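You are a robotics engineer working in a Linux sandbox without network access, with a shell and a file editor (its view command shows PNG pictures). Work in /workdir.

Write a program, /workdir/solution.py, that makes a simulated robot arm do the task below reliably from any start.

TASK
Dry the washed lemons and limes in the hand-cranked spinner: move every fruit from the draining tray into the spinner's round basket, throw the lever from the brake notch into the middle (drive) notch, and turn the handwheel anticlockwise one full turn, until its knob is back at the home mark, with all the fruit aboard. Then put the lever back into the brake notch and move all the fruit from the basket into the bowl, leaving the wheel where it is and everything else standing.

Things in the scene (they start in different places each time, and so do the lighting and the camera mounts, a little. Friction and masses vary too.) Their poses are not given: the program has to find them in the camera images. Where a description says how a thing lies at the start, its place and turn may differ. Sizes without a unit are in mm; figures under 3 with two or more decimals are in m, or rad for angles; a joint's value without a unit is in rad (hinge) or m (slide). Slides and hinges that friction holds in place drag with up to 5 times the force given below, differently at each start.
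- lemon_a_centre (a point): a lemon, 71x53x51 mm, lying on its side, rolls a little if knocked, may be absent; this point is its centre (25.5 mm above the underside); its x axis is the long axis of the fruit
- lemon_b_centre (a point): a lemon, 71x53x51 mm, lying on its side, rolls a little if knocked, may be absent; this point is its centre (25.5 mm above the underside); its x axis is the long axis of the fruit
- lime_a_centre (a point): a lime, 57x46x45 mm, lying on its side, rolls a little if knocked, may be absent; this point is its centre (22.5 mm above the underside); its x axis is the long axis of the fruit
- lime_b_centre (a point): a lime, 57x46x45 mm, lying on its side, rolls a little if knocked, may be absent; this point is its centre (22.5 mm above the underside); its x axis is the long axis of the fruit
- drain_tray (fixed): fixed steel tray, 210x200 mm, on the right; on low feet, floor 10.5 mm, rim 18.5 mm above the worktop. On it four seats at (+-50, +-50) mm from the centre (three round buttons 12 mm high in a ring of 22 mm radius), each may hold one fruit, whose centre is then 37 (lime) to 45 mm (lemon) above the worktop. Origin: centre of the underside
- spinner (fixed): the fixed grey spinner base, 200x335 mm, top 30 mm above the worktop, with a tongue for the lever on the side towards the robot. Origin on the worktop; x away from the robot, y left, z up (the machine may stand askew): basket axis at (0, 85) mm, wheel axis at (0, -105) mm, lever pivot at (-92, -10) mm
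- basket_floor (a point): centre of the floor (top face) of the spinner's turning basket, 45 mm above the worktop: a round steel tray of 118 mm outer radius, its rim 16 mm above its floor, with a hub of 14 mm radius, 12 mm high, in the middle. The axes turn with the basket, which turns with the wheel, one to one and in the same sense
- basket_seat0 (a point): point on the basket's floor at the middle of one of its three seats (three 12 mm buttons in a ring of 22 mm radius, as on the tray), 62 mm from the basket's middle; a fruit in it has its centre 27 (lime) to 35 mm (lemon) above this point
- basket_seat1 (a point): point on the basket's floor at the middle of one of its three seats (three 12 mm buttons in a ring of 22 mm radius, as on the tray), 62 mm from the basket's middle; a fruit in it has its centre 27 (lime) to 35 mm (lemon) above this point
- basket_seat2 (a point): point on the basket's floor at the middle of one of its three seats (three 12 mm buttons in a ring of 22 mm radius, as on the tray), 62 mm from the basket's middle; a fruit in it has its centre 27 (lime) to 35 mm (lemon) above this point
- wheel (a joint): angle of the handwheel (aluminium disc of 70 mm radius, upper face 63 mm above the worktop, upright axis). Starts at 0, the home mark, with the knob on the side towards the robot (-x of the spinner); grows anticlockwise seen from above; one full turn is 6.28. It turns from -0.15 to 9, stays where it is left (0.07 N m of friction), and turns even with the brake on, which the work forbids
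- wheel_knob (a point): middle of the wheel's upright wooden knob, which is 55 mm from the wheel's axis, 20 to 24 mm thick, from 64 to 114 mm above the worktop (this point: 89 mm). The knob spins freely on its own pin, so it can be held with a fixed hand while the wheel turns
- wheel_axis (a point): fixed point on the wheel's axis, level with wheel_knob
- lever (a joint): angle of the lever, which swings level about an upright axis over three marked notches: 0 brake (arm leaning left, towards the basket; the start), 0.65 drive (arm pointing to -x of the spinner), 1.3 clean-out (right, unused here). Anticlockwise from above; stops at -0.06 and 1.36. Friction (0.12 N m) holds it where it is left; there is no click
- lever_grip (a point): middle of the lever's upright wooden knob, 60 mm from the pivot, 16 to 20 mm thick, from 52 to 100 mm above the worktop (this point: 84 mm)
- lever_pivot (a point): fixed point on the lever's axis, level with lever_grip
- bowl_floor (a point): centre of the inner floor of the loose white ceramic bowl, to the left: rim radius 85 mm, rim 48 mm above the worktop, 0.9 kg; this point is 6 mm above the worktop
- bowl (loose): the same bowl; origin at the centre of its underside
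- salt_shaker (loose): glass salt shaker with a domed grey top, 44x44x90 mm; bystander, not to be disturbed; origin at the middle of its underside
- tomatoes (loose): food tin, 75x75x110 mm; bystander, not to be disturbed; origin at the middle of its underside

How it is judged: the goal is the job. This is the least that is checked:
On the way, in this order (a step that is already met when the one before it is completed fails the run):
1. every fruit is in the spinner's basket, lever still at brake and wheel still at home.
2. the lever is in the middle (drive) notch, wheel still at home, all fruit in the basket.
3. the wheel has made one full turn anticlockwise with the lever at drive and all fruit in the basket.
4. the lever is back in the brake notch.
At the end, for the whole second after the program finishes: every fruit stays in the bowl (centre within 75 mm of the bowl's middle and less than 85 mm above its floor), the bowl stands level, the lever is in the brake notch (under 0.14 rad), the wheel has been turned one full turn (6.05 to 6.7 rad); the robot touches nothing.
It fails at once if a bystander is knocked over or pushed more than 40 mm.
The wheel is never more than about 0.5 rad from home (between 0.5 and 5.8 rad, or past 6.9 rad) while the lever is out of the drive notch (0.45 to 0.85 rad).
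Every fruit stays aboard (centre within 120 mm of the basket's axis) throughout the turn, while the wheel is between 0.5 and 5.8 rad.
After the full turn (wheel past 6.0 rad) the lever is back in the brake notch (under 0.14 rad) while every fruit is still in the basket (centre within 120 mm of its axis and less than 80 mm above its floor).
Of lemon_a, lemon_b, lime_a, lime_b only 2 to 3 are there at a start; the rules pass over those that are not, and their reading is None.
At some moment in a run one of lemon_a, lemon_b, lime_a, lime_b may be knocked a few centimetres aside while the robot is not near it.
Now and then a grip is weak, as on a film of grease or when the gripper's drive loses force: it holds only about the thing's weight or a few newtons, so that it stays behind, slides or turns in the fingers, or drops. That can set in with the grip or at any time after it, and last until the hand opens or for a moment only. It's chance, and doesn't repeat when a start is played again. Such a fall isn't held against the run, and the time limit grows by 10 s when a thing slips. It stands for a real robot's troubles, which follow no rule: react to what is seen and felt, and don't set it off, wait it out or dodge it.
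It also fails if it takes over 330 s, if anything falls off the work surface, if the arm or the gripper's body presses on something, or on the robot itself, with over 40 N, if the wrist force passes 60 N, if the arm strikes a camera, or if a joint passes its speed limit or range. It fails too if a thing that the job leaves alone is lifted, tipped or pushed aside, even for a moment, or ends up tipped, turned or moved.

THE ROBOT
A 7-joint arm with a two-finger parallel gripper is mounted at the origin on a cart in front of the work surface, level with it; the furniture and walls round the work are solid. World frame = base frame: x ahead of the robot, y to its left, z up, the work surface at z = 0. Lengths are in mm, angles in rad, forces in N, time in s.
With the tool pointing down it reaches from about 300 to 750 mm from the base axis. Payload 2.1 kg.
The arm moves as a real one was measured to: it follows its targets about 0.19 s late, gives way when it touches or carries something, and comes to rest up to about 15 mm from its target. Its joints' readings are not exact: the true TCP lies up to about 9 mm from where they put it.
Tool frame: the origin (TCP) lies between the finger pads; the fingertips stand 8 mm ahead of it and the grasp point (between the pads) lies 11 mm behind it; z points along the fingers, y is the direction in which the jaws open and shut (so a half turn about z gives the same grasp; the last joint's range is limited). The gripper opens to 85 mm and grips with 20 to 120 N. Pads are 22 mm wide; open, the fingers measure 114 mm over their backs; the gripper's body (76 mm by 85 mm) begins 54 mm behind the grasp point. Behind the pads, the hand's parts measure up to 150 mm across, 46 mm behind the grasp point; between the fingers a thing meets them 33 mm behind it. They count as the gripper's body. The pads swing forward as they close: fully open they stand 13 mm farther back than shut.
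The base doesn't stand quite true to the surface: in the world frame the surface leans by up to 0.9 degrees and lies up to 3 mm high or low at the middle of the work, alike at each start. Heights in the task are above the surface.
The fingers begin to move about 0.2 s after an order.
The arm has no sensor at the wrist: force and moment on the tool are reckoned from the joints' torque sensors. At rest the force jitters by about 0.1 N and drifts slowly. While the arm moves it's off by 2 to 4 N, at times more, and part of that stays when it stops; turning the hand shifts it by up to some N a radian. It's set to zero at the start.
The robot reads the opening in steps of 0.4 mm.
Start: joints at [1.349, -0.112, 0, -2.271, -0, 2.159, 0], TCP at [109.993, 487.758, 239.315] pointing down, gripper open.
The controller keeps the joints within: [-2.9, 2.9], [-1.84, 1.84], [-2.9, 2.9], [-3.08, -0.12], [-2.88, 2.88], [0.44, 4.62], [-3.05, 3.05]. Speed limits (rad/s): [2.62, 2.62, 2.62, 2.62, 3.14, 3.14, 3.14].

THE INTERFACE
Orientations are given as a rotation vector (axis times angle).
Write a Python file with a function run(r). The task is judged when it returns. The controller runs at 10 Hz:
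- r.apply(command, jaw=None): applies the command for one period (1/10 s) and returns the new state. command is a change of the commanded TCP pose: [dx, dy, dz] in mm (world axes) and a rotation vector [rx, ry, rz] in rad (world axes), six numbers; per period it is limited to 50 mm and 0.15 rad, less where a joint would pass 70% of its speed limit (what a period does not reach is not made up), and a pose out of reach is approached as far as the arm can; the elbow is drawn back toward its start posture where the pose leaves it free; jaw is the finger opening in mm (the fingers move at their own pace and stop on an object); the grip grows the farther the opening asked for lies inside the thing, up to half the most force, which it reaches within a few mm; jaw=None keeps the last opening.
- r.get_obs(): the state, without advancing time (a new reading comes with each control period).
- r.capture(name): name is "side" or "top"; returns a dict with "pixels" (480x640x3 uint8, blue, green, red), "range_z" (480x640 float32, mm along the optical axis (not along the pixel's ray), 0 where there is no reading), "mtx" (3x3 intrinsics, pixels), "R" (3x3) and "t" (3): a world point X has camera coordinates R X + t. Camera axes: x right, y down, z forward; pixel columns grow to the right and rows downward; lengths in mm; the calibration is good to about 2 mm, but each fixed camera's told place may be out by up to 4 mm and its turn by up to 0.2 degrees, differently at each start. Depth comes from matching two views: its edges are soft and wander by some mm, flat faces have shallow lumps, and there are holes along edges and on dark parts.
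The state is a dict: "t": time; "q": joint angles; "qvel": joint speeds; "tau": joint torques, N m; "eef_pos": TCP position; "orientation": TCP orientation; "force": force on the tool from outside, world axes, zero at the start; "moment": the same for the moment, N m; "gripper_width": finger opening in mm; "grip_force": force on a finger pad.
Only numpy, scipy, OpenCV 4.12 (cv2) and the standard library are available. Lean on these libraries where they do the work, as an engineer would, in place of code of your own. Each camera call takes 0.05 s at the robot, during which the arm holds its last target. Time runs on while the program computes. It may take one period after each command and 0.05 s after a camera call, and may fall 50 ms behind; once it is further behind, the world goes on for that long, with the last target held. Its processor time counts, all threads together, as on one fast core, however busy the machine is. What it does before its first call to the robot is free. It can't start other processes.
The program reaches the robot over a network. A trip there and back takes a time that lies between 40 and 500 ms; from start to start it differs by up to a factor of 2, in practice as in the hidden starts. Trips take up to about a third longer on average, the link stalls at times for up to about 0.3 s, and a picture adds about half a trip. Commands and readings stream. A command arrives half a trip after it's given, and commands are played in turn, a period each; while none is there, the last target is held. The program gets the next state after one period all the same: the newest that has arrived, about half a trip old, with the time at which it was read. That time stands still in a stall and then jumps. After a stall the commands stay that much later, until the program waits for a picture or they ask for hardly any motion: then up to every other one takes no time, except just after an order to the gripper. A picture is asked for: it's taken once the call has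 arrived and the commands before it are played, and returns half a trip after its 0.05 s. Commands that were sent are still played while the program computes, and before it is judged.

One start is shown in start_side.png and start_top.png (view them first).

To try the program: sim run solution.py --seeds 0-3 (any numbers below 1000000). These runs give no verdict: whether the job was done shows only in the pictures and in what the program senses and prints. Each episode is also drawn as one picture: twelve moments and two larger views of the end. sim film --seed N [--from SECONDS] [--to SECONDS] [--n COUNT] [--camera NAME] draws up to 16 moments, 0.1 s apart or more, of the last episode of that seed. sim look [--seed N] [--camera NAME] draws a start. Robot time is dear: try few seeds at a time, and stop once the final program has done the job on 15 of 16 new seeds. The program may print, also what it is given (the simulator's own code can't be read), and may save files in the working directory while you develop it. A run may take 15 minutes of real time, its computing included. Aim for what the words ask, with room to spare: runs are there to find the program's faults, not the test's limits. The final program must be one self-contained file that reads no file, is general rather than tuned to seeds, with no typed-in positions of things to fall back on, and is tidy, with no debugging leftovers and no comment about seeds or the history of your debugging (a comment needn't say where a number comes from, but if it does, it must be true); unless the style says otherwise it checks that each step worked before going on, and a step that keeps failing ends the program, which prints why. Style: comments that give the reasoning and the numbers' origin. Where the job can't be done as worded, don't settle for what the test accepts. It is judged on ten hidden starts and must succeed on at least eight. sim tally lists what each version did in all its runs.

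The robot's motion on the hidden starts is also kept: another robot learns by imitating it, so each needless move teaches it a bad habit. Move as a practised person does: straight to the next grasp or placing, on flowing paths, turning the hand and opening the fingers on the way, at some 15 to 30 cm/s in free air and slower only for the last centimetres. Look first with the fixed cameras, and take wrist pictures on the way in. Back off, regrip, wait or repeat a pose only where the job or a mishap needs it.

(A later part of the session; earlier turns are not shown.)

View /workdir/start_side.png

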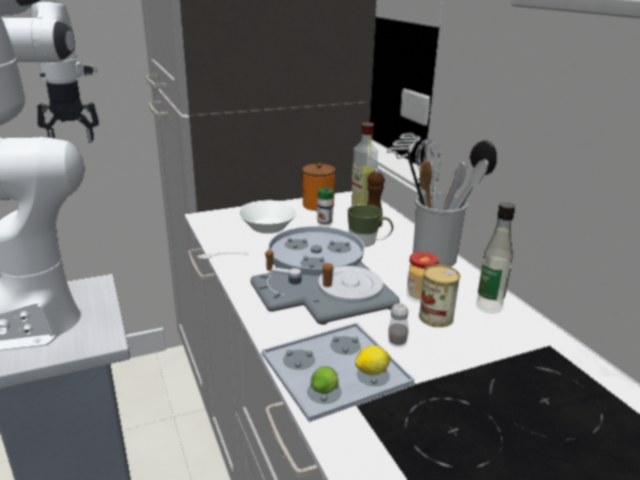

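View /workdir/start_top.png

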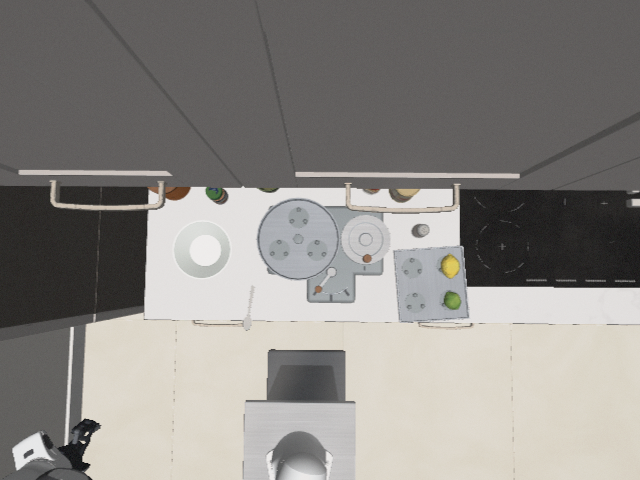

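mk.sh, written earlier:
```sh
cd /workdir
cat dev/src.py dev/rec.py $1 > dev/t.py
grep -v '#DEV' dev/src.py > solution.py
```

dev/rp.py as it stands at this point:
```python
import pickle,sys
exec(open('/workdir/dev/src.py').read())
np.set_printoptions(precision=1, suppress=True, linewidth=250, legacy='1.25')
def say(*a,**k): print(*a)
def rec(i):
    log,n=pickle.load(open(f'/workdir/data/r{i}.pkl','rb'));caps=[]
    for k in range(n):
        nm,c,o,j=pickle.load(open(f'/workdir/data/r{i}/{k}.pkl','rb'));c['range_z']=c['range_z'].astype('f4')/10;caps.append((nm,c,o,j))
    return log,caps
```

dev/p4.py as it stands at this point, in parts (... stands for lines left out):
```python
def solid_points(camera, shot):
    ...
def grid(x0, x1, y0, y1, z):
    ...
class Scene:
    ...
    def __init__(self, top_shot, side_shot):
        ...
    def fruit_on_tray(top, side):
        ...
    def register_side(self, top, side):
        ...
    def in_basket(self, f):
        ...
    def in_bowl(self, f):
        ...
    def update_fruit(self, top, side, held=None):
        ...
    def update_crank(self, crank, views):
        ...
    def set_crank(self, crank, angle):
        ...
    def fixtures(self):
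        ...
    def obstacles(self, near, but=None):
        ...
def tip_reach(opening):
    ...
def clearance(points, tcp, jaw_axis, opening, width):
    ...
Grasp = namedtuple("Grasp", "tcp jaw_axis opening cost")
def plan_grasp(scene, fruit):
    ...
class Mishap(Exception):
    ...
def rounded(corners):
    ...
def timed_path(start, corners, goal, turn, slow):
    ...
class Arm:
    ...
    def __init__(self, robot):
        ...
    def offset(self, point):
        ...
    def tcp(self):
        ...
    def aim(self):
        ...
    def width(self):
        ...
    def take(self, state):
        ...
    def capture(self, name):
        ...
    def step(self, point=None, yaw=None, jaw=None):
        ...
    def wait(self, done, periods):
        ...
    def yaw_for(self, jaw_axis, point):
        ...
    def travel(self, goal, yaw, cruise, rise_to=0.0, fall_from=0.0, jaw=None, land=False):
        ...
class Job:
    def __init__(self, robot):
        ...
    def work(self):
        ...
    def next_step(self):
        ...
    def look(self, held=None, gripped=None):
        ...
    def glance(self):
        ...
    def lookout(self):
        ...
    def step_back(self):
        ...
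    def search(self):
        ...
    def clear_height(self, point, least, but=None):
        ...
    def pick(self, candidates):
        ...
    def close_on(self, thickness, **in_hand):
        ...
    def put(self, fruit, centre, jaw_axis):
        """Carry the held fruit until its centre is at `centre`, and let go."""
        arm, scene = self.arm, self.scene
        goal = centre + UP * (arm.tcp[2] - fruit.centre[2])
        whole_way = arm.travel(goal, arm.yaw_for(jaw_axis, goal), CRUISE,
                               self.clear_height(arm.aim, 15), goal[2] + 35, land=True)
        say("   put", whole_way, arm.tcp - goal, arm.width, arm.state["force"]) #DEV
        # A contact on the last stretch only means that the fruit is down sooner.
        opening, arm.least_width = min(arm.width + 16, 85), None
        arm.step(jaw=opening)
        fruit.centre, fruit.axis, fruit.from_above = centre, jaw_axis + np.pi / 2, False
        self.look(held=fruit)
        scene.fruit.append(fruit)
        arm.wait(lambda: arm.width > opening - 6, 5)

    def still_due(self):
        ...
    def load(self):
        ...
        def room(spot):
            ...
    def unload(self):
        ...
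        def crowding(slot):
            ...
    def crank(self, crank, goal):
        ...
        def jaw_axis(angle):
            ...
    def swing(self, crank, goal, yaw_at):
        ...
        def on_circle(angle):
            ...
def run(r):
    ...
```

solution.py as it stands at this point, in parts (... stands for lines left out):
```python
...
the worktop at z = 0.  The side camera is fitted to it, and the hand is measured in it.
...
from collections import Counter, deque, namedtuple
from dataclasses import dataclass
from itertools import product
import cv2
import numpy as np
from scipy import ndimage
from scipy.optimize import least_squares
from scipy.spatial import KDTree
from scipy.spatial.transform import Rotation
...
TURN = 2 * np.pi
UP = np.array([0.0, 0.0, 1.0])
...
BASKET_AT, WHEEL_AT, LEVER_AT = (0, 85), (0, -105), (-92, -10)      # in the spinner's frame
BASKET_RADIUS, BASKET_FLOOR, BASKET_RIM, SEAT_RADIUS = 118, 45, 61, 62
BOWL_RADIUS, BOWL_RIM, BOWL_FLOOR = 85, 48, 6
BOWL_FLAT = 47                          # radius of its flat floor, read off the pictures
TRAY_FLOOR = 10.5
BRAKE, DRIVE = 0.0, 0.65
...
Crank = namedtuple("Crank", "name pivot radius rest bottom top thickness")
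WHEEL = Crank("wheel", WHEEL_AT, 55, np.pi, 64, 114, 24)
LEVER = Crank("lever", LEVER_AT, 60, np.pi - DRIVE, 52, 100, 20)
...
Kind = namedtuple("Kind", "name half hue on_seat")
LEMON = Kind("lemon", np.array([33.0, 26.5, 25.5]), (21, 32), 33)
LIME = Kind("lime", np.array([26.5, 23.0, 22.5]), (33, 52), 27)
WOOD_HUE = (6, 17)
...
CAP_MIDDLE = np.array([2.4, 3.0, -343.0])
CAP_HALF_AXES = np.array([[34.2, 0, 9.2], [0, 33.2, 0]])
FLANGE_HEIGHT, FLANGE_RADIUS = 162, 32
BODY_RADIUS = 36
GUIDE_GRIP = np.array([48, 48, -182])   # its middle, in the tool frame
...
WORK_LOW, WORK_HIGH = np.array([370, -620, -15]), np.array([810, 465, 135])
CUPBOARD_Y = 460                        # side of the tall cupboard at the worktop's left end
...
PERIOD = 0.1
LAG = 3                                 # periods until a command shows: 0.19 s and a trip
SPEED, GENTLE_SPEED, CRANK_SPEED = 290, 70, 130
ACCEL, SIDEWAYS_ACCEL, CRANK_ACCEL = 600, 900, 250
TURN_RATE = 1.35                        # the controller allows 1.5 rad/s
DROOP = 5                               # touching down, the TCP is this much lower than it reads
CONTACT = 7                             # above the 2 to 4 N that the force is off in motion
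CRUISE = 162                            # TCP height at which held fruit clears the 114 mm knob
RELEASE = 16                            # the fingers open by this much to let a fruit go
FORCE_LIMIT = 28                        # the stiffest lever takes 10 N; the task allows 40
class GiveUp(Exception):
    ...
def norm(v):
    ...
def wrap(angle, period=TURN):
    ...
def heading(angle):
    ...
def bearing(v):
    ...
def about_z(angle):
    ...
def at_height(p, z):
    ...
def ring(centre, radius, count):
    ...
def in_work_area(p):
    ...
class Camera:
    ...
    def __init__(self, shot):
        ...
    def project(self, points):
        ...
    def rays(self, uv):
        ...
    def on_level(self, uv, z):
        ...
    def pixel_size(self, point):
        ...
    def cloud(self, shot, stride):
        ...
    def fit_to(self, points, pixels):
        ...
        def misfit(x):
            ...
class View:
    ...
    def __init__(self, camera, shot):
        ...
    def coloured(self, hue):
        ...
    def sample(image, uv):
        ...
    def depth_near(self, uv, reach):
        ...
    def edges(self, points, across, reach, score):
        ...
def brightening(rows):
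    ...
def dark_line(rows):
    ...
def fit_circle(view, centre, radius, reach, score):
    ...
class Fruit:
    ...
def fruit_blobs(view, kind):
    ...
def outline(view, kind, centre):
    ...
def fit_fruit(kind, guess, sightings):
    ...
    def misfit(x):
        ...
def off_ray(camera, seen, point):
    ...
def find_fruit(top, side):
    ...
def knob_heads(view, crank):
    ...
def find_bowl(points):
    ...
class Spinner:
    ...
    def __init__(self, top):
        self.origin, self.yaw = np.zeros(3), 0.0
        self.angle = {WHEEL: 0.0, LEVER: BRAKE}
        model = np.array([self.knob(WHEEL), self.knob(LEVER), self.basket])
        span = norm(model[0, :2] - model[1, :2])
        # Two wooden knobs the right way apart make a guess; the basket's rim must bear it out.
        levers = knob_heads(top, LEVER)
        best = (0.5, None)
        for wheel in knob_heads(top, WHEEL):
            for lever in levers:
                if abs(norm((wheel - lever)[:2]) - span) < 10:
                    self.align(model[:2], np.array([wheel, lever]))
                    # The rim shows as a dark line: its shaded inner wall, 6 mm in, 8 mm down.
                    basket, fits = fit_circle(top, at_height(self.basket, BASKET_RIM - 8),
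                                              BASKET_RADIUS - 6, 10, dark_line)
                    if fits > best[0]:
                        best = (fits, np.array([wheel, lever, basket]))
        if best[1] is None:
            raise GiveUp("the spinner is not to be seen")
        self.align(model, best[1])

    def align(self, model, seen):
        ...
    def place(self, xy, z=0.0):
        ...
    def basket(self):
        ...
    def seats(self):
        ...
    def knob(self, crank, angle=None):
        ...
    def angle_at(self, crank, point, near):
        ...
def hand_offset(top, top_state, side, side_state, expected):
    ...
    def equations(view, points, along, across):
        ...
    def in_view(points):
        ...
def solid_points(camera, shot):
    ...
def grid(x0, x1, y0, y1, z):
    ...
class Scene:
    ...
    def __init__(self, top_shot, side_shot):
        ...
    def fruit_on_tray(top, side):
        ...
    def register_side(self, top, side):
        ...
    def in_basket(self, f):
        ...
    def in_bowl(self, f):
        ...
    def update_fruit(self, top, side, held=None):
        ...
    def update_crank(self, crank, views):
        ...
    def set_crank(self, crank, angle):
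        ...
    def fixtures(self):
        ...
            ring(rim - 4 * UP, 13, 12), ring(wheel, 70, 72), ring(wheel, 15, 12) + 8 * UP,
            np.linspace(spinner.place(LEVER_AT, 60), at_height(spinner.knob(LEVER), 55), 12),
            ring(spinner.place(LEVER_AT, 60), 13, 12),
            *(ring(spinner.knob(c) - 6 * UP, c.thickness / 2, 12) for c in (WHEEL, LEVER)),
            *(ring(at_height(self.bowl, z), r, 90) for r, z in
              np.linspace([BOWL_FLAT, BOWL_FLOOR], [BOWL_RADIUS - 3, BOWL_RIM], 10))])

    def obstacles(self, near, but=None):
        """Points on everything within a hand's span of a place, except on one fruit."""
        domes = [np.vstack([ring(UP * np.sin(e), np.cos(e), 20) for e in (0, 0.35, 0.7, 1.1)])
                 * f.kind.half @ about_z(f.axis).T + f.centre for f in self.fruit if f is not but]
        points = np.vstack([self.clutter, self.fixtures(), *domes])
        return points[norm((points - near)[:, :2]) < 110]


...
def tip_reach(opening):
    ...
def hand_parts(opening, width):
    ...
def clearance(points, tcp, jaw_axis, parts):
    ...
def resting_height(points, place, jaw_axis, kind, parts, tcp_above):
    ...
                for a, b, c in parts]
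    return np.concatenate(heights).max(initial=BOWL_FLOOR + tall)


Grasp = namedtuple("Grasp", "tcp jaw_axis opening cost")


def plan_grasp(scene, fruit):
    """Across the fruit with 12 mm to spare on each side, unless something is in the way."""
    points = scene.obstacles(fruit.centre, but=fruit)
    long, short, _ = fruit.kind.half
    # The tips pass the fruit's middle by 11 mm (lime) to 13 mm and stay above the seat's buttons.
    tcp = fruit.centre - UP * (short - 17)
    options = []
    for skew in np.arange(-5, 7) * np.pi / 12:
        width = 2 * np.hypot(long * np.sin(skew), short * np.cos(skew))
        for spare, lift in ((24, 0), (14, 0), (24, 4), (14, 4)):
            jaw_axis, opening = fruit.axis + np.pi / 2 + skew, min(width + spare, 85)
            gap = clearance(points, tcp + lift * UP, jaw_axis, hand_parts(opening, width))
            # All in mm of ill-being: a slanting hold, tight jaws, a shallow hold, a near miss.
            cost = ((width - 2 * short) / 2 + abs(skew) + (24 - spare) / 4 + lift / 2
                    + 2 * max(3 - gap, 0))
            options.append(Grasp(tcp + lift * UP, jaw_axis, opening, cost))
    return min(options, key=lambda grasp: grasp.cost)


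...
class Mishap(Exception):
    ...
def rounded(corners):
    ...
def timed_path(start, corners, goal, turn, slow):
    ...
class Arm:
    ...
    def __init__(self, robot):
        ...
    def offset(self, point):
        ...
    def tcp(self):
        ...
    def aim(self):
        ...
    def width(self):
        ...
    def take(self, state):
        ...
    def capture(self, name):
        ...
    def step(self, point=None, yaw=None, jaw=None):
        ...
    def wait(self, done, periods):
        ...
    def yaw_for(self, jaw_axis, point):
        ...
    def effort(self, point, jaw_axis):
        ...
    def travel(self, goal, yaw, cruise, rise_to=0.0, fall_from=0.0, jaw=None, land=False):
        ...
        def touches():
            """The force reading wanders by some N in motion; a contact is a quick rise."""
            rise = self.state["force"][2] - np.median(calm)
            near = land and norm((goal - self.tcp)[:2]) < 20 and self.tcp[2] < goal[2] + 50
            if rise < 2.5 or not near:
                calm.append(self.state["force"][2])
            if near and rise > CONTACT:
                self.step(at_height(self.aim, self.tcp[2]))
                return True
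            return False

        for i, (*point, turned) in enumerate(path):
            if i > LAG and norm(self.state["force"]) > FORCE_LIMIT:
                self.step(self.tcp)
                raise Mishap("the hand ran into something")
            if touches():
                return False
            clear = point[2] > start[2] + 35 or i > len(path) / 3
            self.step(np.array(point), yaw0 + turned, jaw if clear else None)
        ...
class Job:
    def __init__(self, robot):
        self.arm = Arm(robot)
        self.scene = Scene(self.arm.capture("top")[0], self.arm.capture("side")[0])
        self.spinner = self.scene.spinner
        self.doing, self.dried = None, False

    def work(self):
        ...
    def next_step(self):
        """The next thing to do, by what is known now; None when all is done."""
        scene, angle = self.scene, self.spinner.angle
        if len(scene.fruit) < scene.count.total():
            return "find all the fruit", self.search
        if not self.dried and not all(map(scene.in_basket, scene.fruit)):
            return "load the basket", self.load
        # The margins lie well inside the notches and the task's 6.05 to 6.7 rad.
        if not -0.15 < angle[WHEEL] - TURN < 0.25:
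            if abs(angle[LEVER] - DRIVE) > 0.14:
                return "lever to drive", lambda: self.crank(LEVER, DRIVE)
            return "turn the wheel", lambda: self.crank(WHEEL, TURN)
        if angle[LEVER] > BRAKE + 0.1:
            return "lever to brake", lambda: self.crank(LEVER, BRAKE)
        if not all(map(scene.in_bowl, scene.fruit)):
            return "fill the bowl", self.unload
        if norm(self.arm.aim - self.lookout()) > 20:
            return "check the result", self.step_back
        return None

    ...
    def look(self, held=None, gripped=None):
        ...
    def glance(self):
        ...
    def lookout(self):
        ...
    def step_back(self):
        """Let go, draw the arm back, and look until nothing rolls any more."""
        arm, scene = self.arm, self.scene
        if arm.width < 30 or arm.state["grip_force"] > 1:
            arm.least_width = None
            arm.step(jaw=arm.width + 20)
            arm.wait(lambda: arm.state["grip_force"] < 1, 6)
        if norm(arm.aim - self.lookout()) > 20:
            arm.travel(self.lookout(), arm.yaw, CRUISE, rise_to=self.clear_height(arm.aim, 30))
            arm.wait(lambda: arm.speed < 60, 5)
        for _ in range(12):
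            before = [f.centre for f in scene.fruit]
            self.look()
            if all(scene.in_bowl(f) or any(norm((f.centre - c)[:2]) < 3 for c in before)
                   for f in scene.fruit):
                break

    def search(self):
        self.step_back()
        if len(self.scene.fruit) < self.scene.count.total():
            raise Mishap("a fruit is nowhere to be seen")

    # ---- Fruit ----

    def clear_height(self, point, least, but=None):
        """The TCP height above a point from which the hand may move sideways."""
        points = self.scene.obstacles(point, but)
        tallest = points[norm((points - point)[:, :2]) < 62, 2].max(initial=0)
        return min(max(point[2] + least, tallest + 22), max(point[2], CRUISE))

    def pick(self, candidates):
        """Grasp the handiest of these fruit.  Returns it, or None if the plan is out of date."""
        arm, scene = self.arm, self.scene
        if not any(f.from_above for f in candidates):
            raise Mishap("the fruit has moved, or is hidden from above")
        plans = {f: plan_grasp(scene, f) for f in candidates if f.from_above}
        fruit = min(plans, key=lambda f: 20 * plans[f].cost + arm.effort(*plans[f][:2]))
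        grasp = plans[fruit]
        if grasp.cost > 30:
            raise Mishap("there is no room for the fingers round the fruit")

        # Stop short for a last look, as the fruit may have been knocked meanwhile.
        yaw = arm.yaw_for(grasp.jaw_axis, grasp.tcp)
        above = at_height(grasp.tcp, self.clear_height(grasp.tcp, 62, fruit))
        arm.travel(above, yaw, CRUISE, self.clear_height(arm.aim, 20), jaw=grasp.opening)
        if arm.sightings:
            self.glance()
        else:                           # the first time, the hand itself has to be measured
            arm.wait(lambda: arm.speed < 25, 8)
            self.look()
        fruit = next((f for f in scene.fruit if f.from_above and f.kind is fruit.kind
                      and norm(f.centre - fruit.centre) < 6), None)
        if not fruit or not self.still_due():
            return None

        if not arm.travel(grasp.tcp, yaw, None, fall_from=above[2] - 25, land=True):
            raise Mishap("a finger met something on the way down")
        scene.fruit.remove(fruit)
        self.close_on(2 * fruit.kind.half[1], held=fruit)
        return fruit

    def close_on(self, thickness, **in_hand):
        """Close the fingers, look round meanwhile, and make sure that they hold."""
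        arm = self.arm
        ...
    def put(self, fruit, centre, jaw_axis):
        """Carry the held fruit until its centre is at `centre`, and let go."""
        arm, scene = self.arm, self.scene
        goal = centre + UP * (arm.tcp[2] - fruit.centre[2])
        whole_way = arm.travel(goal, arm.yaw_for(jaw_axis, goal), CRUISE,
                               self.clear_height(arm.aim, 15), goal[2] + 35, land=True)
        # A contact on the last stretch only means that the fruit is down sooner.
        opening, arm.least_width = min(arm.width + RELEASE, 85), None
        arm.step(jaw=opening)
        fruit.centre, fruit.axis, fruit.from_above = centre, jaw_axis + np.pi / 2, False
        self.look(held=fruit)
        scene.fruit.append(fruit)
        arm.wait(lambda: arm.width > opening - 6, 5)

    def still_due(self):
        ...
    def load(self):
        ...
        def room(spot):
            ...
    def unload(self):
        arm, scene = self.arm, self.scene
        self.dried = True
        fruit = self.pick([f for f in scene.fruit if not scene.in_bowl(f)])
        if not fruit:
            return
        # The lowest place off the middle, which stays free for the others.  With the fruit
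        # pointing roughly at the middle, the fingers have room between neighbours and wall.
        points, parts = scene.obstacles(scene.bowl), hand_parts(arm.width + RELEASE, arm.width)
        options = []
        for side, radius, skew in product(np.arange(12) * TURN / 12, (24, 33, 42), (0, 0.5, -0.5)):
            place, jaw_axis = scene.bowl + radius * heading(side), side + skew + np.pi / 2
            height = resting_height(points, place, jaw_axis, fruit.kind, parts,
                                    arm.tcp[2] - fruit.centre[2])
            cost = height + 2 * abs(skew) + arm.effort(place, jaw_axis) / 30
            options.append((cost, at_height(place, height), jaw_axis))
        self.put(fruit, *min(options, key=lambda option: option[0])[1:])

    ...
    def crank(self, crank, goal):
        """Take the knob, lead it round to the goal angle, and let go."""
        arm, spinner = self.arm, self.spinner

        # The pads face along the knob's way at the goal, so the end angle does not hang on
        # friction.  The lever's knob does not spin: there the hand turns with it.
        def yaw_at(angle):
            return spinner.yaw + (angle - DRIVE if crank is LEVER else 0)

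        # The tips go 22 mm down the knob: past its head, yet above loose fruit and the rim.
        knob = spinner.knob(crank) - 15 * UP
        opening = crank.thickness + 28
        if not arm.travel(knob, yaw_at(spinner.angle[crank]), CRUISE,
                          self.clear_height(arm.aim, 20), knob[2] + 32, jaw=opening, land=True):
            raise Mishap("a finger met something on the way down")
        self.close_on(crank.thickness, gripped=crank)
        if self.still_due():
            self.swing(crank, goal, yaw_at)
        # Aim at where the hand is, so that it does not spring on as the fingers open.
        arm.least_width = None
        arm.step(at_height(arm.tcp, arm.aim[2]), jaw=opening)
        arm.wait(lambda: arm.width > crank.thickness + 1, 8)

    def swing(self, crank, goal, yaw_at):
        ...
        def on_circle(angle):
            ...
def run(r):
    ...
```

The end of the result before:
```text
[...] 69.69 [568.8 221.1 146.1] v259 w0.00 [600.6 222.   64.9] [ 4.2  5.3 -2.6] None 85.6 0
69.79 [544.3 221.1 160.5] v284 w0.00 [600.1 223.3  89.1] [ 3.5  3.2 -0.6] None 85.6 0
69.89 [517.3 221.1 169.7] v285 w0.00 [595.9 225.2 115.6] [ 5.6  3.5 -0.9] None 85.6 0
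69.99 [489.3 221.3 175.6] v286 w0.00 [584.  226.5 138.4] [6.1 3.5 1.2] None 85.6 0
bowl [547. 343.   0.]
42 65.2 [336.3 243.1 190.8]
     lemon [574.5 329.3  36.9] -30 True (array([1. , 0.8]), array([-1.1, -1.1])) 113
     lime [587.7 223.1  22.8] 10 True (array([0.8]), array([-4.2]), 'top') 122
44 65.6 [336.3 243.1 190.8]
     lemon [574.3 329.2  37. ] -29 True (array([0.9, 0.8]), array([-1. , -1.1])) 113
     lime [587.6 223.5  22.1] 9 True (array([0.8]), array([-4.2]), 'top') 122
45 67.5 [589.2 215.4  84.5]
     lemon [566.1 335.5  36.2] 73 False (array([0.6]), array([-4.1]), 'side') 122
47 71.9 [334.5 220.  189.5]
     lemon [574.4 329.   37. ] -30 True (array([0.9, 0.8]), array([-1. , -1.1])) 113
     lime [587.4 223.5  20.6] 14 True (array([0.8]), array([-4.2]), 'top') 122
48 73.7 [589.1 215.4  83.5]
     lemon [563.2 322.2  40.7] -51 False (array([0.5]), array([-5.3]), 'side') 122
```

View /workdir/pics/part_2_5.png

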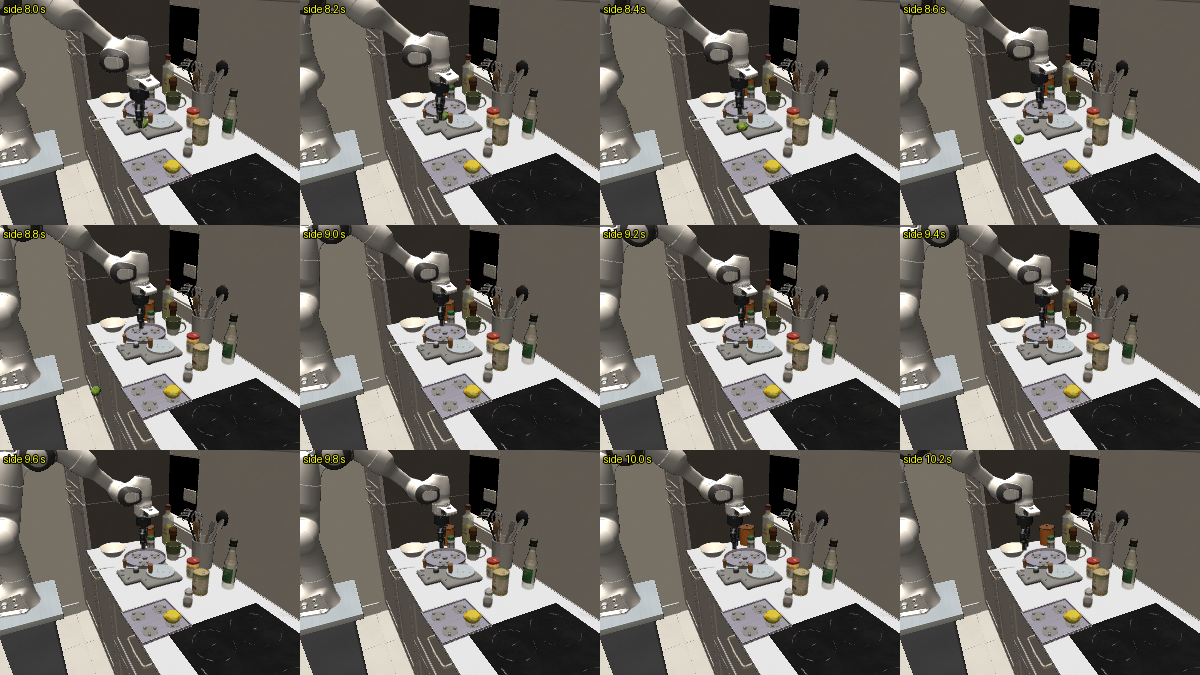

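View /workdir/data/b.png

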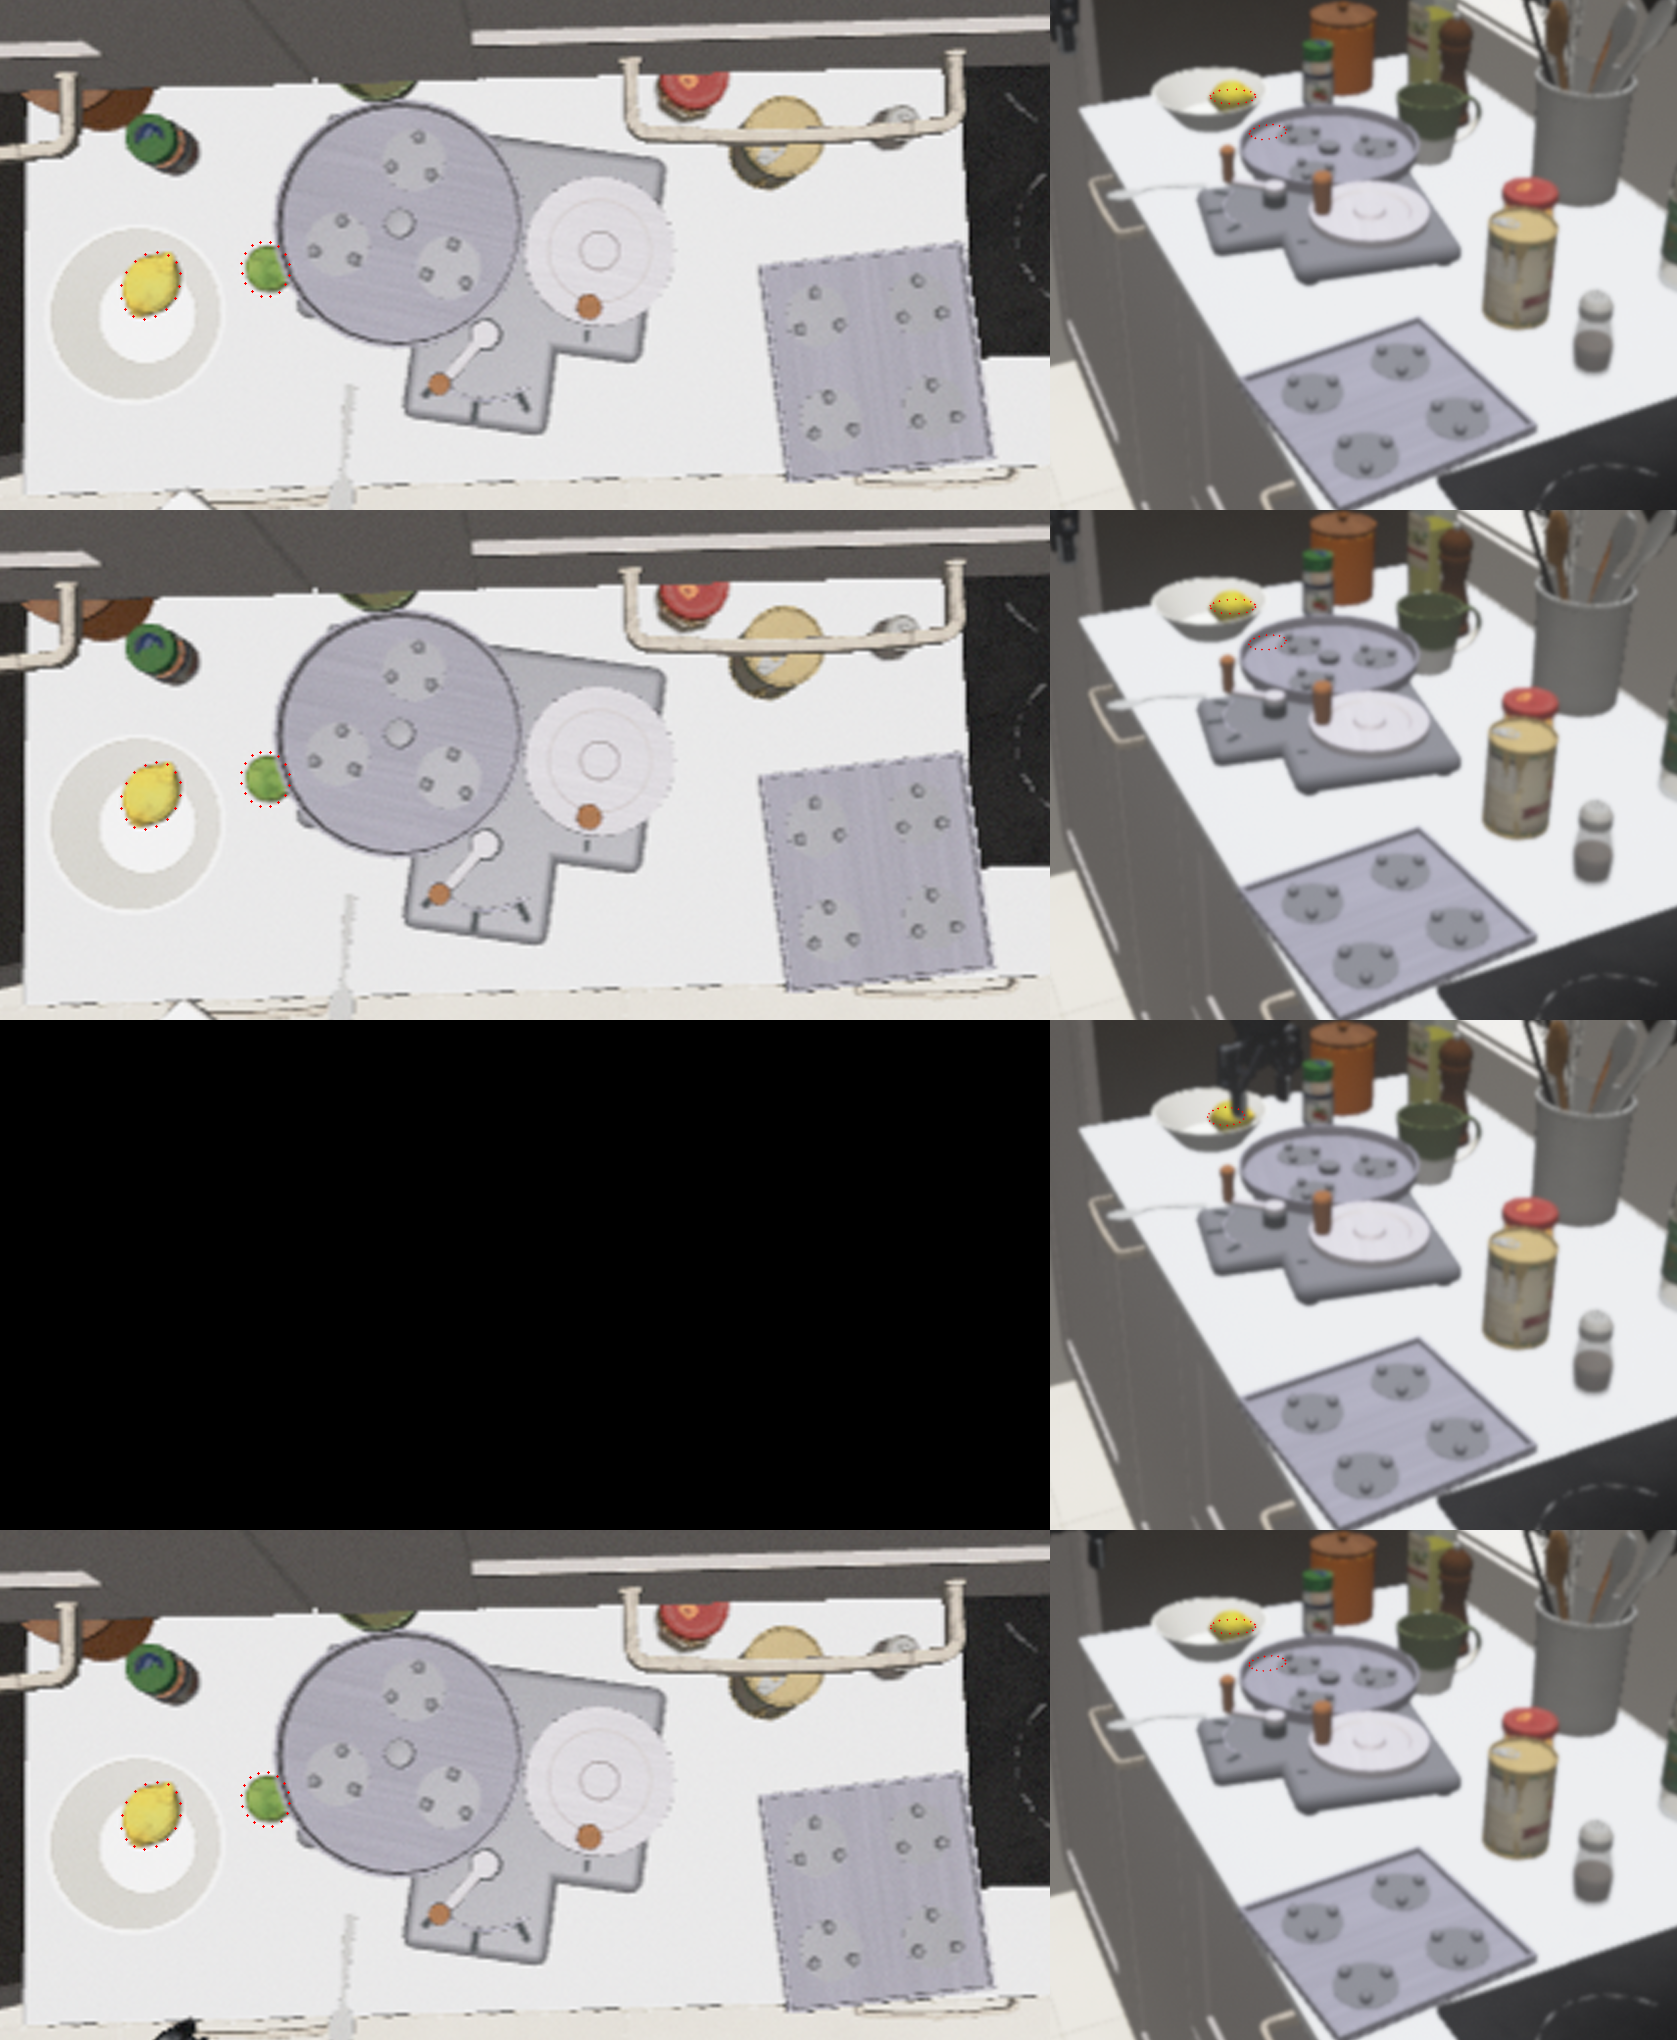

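```bash
cd /workdir; python3 - <<'E'
s=open('dev/src.py').read()
def rep(a,b):
    global s
    assert s.count(a)>=1,a
    s=s.replace(a,b)
def between(a,b,new):
    global s
    i=s.index(a);j=s.index(b,i);s=s[:i]+new+s[j:]
between("    def obstacles(self","\n\n# ====",'''    def obstacles(self, start, end=None, but=None):
        """Points on all things (but one fruit) near a place or a straight way, and how near."""
        dome = np.vstack([ring(UP * np.sin(e), np.cos(e), 20) for e in (0, 0.35, 0.7, 1.1, 1.5)])
        fruit = [dome * f.kind.half @ about_z(f.axis).T + f.centre for f in self.fruit if f is not but]
        points = np.vstack([self.clutter, self.fixtures(), *fruit])
        way, apart = np.zeros(2) if end is None else (end - start)[:2], (points - start)[:, :2]
        apart = norm(apart - np.outer(np.clip(apart @ way / (way @ way + 1), 0, 1), way))
        return points[apart < 110], apart[apart < 110]
''')
between("def plan_grasp","\n\n# ====",'''def plan_grasp(scene, fruit, failed):
    """Squarely across the fruit with 12 mm to spare on each side, unless that is blocked.

    failed: grasps that did not get down; their like is avoided.
    """
    points, _ = scene.obstacles(fruit.centre, but=fruit)
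    long, short, tall = fruit.kind.half
    # The tips pass the fruit's middle by 11 mm (lime) to 13 mm, which is just above the buttons.
    ideal = at_height(fruit.centre, max(fruit.centre[2], tall) - (short - 17))
    # Each concession is priced in mm, against twice the mm that are lacking for a safe gap.
    options = []
    for skew, spare, along, lift in product(np.arange(-5, 7) * np.pi / 12, (24, 14), (0, 6, -6), (0, 4)):
        width = 2 * np.hypot(long * np.sin(skew), short * np.cos(skew))
        price = width / 2 - short + abs(skew) + (24 - spare) / 4 + abs(along) / 2 + lift / 2
        tcp = ideal + along * heading(fruit.axis + skew) + lift * UP
        options.append((Grasp(tcp, fruit.axis + skew + np.pi / 2, min(width + spare, 85), price), width))
    best = None
    for grasp, width in sorted(options, key=lambda option: option[0].cost):
        if best and best.cost <= grasp.cost:
            break
        gap = clearance(points, grasp.tcp, grasp.jaw_axis, hand_parts(grasp.opening, width))
        alike = sum(norm(old.tcp - grasp.tcp) < 5 and abs(wrap(old.jaw_axis - grasp.jaw_axis, np.pi)) < 0.15
                    for old in failed)
        cost = grasp.cost + 2 * max(4 - gap, 0) + 6 * alike
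        if not best or cost < best.cost:
            best = grasp._replace(cost=cost)
    return best
''')
between("    def clear_height","    def pick",'''    def clear_height(self, point, least, but=None):
        """The TCP height above a point, `least` or more up, at which the hand is free of all."""
        points, apart = self.scene.obstacles(point, but=but)
        return max(point[2] + least, points[apart < 62, 2].max(initial=0) + 22)

    def go(self, goal, yaw, drop=0.0, jaw=None):
        """Arch to the goal no higher than needed, so that a fruit that slips does not fall far.

        With a `drop` the hand lands, coming straight down at least so far.
        """
        start = self.arm.aim
        points, apart = self.scene.obstacles(start, goal)
        # A held fruit hangs 18 mm below the TCP, and the arm sags and cuts corners by some mm.
        # Past the fingers' backs, 55 mm out, the hand's underside rises.
        above = 45 if self.arm.least_width else 32
        over = (points[:, 2] + above - 1.5 * np.maximum(apart - 55, 0)).max(initial=0)
        rise_to = self.clear_height(start, 18) if start[2] < over else start[2]
        fall_from = self.clear_height(goal, drop) if drop else goal[2]
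        cruise = max(over, fall_from + 20 * (goal[2] < over))
        return self.arm.travel(goal, yaw, cruise, min(rise_to, cruise - 20), fall_from, jaw, drop > 0)

''')
rep("plan_grasp(scene, f) for","plan_grasp(scene, f, self.failed) for")
rep("self.clear_height(grasp.tcp, 62, fruit))\n        arm.travel(above, yaw, CRUISE, self.clear_height(arm.aim, 20), jaw=grasp.opening)","self.clear_height(grasp.tcp, 58, fruit))\n        self.go(above, yaw, jaw=grasp.opening)")
rep('''land=True):
            raise Mishap("a finger met something on the way down")
        scene.fruit.remove''','''land=True):
            self.failed.append(grasp)
            raise Mishap("a finger met something on the way down")
        scene.fruit.remove''')
between("        whole_way = arm.travel(","        say(\"   put\"","        whole_way = self.go(goal, arm.yaw_for(jaw_axis, goal), drop=35)\n")
between("        if not arm.travel(knob,","            raise Mishap(\"a finger","        if not self.go(knob, yaw_at(spinner.angle[crank]), drop=32, jaw=opening):\n")
rep("arm.travel(self.lookout(), arm.yaw, CRUISE, rise_to=self.clear_height(arm.aim, 30))","self.go(self.lookout(), arm.yaw)")
rep("points, parts = scene.obstacles(scene.bowl), hand","points, parts = scene.obstacles(scene.bowl)[0], hand")
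rep("        self.doing, self.dried = None, False\n","        self.doing, self.dried, self.failed = None, False, []\n")
between("CRUISE = ","RELEASE =","")
rep("best = (0.5, None)","best = (0.35, None)")
rep("self.crank(LEVER, BRAKE)","self.crank(LEVER, BRAKE - 0.02)")
rep("'yaw %.2f by %.2f' % (yaw, yaw - yaw0)","'yaw %.2f by %.2f up %.0f cruise %.0f down %.0f' % (yaw, yaw - yaw0, rise_to, cruise or 0, fall_from)")
rep("            jaw if clear","            jaw if clear") if 0 else None
open('dev/src.py','w').write(s)
E
cat > dev/perc.py <<'E'

def run(r):
    a,b=r.capture('top'),r.capture('side')
    try:
        sc=Scene(a,b);sp=sc.spinner
        T=View(sc.top,a);n=len([f for f in find_fruit(T,View(sc.side,b))])
        blobs=sum(len(fruit_blobs(T,k)) for k in(LEMON,LIME))
        c=sc.clutter;ghost=((c[:,0]<600)&(abs(c[:,1])<420)).sum()
        _print('P',sp.origin[:2].round(),round(np.degrees(sp.yaw)),'rim %.2f res %.1f'%(sp.dev[0],abs(sp.dev[2]).max()),'bowl',sc.bowl[:2],'%.1f'%find_bowl.dev[0],'kb',len(sc.knob_bias),'N',len(sc.fruit),n,blobs,'fit %.2f'%min(f.dev[0].min() for f in sc.fruit),'z',[round(f.centre[2]) for f in sc.fruit],'ghost',ghost,'cost',[round(plan_grasp(sc,f,[]).cost) for f in sc.fruit])
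    except Exception:
        _print('P',traceback.format_exc());pickle.dump({'top0':a,'side0':b},open('/workdir/data/bad%d.pkl'%int(a['t'][0]*100),'wb'))
E
sh dev/mk.sh dev/perc.py; sim run dev/t.py --seeds 100-147 | grep -v -e peaks -e printed | sed 's/: ran.*//' | paste - -
```

```text
seed 100	    P [591.   4.] -10 rim 0.94 res 1.5 bowl [463. 304.] 7.4 kb 2 N 3 3 3 fit 0.97 z [44, 43, 38] ghost 0 cost [0, 0, 0]
seed 101	    P [584.  14.] 2 rim 0.99 res 0.6 bowl [502. 343.] 8.5 kb 2 N 3 3 3 fit 1.00 z [44, 37, 37] ghost 0 cost [0, 0, 0]
seed 102	    P [639. -46.] -5 rim 0.94 res 1.2 bowl [544. 340.] 8.6 kb 2 N 2 2 2 fit 0.97 z [42, 38] ghost 0 cost [0, 0]
seed 103	    P [616.  17.] 6 rim 0.99 res 0.6 bowl [463. 319.] 9.1 kb 2 N 3 3 3 fit 1.00 z [42, 37, 37] ghost 0 cost [0, 0, 0]
seed 104	    P [590. -34.] -9 rim 0.96 res 0.1 bowl [472. 289.] 7.7 kb 2 N 3 3 3 fit 0.97 z [44, 42, 37] ghost 0 cost [0, 0, 0]
seed 105	    P [596. -33.] -3 rim 0.99 res 0.5 bowl [583. 304.] 6.5 kb 2 N 3 3 3 fit 1.00 z [43, 43, 37] ghost 0 cost [0, 0, 0]
seed 106	    P [616.  30.] -1 rim 0.93 res 0.7 bowl [508. 322.] 7.9 kb 2 N 3 3 3 fit 1.00 z [43, 43, 37] ghost 0 cost [0, 0, 0]
seed 107	    P [601. -24.] 5 rim 0.94 res 0.3 bowl [598. 310.] 8.0 kb 2 N 2 2 2 fit 1.00 z [38, 37] ghost 0 cost [0, 0]
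seed 108	    P [645. -31.] -4 rim 0.96 res 1.1 bowl [493. 292.] 6.9 kb 2 N 3 3 3 fit 0.89 z [44, 38, 37] ghost 0 cost [0, 0, 0]
seed 109	    P [610. -75.] -4 rim 0.99 res 0.8 bowl [577. 304.] 6.4 kb 2 N 3 3 4 fit 1.00 z [43, 37, 39] ghost 0 cost [0, 0, 0]
seed 110	    P [577.  22.] 0 rim 0.75 res 0.7 bowl [478. 325.] 8.3 kb 2 N 3 3 4 fit 1.00 z [44, 36, 38] ghost 0 cost [0, 0, 0]
seed 111	    P [633. -25.] 4 rim 0.93 res 1.7 bowl [556. 325.] 8.0 kb 2 N 2 2 2 fit 0.97 z [43, 38] ghost 0 cost [0, 0]
seed 112	    P [672. -69.] 10 rim 0.97 res 0.3 bowl [532. 229.] 5.9 kb 2 N 3 3 3 fit 1.00 z [43, 43, 37] ghost 0 cost [0, 0, 0]
seed 113	    P [589. -31.] 2 rim 0.99 res 0.9 bowl [493. 310.] 7.3 kb 2 N 2 2 2 fit 0.97 z [44, 37] ghost 0 cost [0, 0]
seed 114	    P [595. -75.] 5 rim 0.99 res 0.4 bowl [613. 280.] 6.7 kb 2 N 3 3 4 fit 1.00 z [42, 44, 39] ghost 0 cost [0, 0, 0]
seed 115	    P [604. -17.] 7 rim 1.00 res 0.8 bowl [499. 292.] 6.5 kb 2 N 3 3 3 fit 0.97 z [43, 42, 38] ghost 0 cost [0, 0, 0]
seed 116	    P [589.  -1.] 10 rim 0.99 res 0.5 bowl [571. 334.] 6.9 kb 2 N 3 3 3 fit 0.97 z [44, 36, 37] ghost 0 cost [0, 0, 0]
seed 117	    P [620. -56.] -3 rim 0.99 res 0.9 bowl [571. 352.] 7.9 kb 2 N 2 2 2 fit 1.00 z [43, 37] ghost 0 cost [0, 0]
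seed 118	    P [609. -22.] -7 rim 0.97 res 0.9 bowl [547. 334.] 7.5 kb 2 N 2 2 2 fit 0.92 z [42, 38] ghost 0 cost [0, 0]
seed 119	    P [613. -13.] -8 rim 0.96 res 0.7 bowl [526. 322.] 7.6 kb 2 N 3 4 4 fit 1.00 z [43, 37, 37] ghost 0 cost [0, 0, 0]
seed 120	    P [623.  28.] 2 rim 1.00 res 1.7 bowl [508. 343.] 6.6 kb 2 N 2 2 2 fit 0.97 z [44, 38] ghost 0 cost [0, 0]
seed 121	    P [604. -31.] 1 rim 0.94 res 1.0 bowl [538. 343.] 8.2 kb 2 N 3 3 3 fit 1.00 z [43, 44, 37] ghost 0 cost [0, 0, 0]
seed 122	    P [576. -19.] -7 rim 0.99 res 1.3 bowl [607. 301.] 6.5 kb 2 N 2 2 2 fit 0.97 z [36, 38] ghost 0 cost [0, 0]
seed 123	    P [612. -55.] -8 rim 0.79 res 0.8 bowl [622. 301.] 8.2 kb 2 N 2 2 2 fit 1.00 z [44, 35] ghost 0 cost [0, 0]
seed 124	    P [593. -40.] 6 rim 0.96 res 1.1 bowl [619. 346.] 8.4 kb 2 N 2 2 2 fit 0.97 z [43, 37] ghost 0 cost [0, 0]
seed 125	    P [604. -14.] 11 rim 0.97 res 1.2 bowl [454. 313.] 8.7 kb 2 N 3 3 3 fit 1.00 z [43, 38, 37] ghost 0 cost [0, 0, 0]
seed 126	    P [586.  -2.] 11 rim 0.99 res 0.8 bowl [589. 340.] 7.1 kb 2 N 2 2 2 fit 0.97 z [43, 38] ghost 0 cost [0, 0]
seed 127	    P [588. -30.] 9 rim 1.00 res 0.3 bowl [508. 325.] 7.6 kb 2 N 3 3 3 fit 1.00 z [44, 42, 37] ghost 0 cost [0, 0, 0]
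seed 128	    P [652. -67.] -3 rim 0.97 res 0.8 bowl [571. 259.] 6.7 kb 2 N 2 2 2 fit 0.97 z [44, 37] ghost 0 cost [0, 0]
seed 129	    P [594. -32.] 9 rim 0.94 res 1.1 bowl [496. 307.] 7.2 kb 2 N 2 3 3 fit 1.00 z [42, 37] ghost 0 cost [0, 0]
seed 130	    P [630. -83.] -2 rim 0.99 res 0.9 bowl [577. 229.] 7.9 kb 2 N 3 3 3 fit 0.97 z [45, 43, 37] ghost 0 cost [0, 0, 0]
seed 131	    P [638. -41.] -8 rim 0.99 res 1.5 bowl [496. 322.] 8.9 kb 2 N 3 3 3 fit 0.92 z [45, 43, 37] ghost 0 cost [0, 0, 0]
seed 132	    P [591. -11.] 9 rim 0.96 res 1.5 bowl [541. 322.] 7.4 kb 2 N 2 2 2 fit 1.00 z [38, 37] ghost 0 cost [0, 0]
seed 133	    P [643.   5.] -9 rim 0.83 res 1.2 bowl [583. 343.] 8.0 kb 2 N 3 3 3 fit 0.97 z [41, 44, 38] ghost 2 cost [0, 0, 0]
seed 134	    P [576. -16.] 6 rim 0.99 res 0.1 bowl [565. 322.] 7.9 kb 2 N 2 2 2 fit 1.00 z [42, 38] ghost 0 cost [0, 0]
seed 135	    P [599. -31.] 11 rim 0.79 res 0.5 bowl [493. 310.] 7.1 kb 2 N 2 2 2 fit 1.00 z [43, 37] ghost 0 cost [0, 0]
seed 136	    P [646. -73.] -3 rim 0.97 res 1.9 bowl [601. 262.] 8.5 kb 2 N 2 2 2 fit 0.94 z [44, 38] ghost 0 cost [0, 0]
seed 137	    P [636.  22.] 3 rim 0.99 res 0.3 bowl [463. 310.] 9.0 kb 2 N 2 2 2 fit 0.94 z [43, 38] ghost 0 cost [0, 0]
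seed 138	    P [602. -14.] 10 rim 0.99 res 1.8 bowl [514. 343.] 7.2 kb 2 N 2 2 2 fit 0.94 z [43, 39] ghost 0 cost [0, 0]
seed 139	    P [624. -19.] -9 rim 0.99 res 1.7 bowl [463. 310.] 9.5 kb 2 N 3 3 3 fit 1.00 z [45, 36, 37] ghost 0 cost [0, 0, 0]
seed 140	    P [634.  -4.] -6 rim 0.71 res 0.6 bowl [541. 346.] 8.1 kb 2 N 2 2 2 fit 0.94 z [43, 37] ghost 0 cost [0, 0]
seed 141	    P [609. -14.] -7 rim 0.78 res 0.4 bowl [571. 307.] 7.1 kb 2 N 2 2 2 fit 1.00 z [38, 36] ghost 0 cost [0, 0]
seed 142	    P [584. -35.] 11 rim 0.97 res 1.1 bowl [541. 310.] 5.7 kb 2 N 3 3 3 fit 0.97 z [45, 43, 37] ghost 0 cost [0, 0, 0]
seed 143	    P [592. -75.] 3 rim 0.97 res 1.2 bowl [496. 280.] 6.8 kb 2 N 2 2 2 fit 0.97 z [44, 37] ghost 0 cost [0, 0]
seed 144	    P [621. -48.] 11 rim 0.97 res 1.4 bowl [496. 352.] 7.5 kb 2 N 2 2 2 fit 1.00 z [38, 37] ghost 0 cost [0, 0]
seed 145	    P [606. -52.] -6 rim 0.99 res 1.5 bowl [616. 322.] 7.4 kb 2 N 2 2 3 fit 0.97 z [45, 43] ghost 0 cost [0, 0]
seed 146	    P [633.   9.] -3 rim 0.93 res 1.4 bowl [499. 307.] 6.9 kb 2 N 3 3 3 fit 0.97 z [44, 37, 37] ghost 0 cost [0, 0, 0]
seed 147	    P [640.   5.] 1 rim 0.97 res 1.1 bowl [454. 298.] 8.0 kb 2 N 3 3 3 fit 1.00 z [44, 43, 37] ghost 0 cost [0, 0, 0]
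48 run
```

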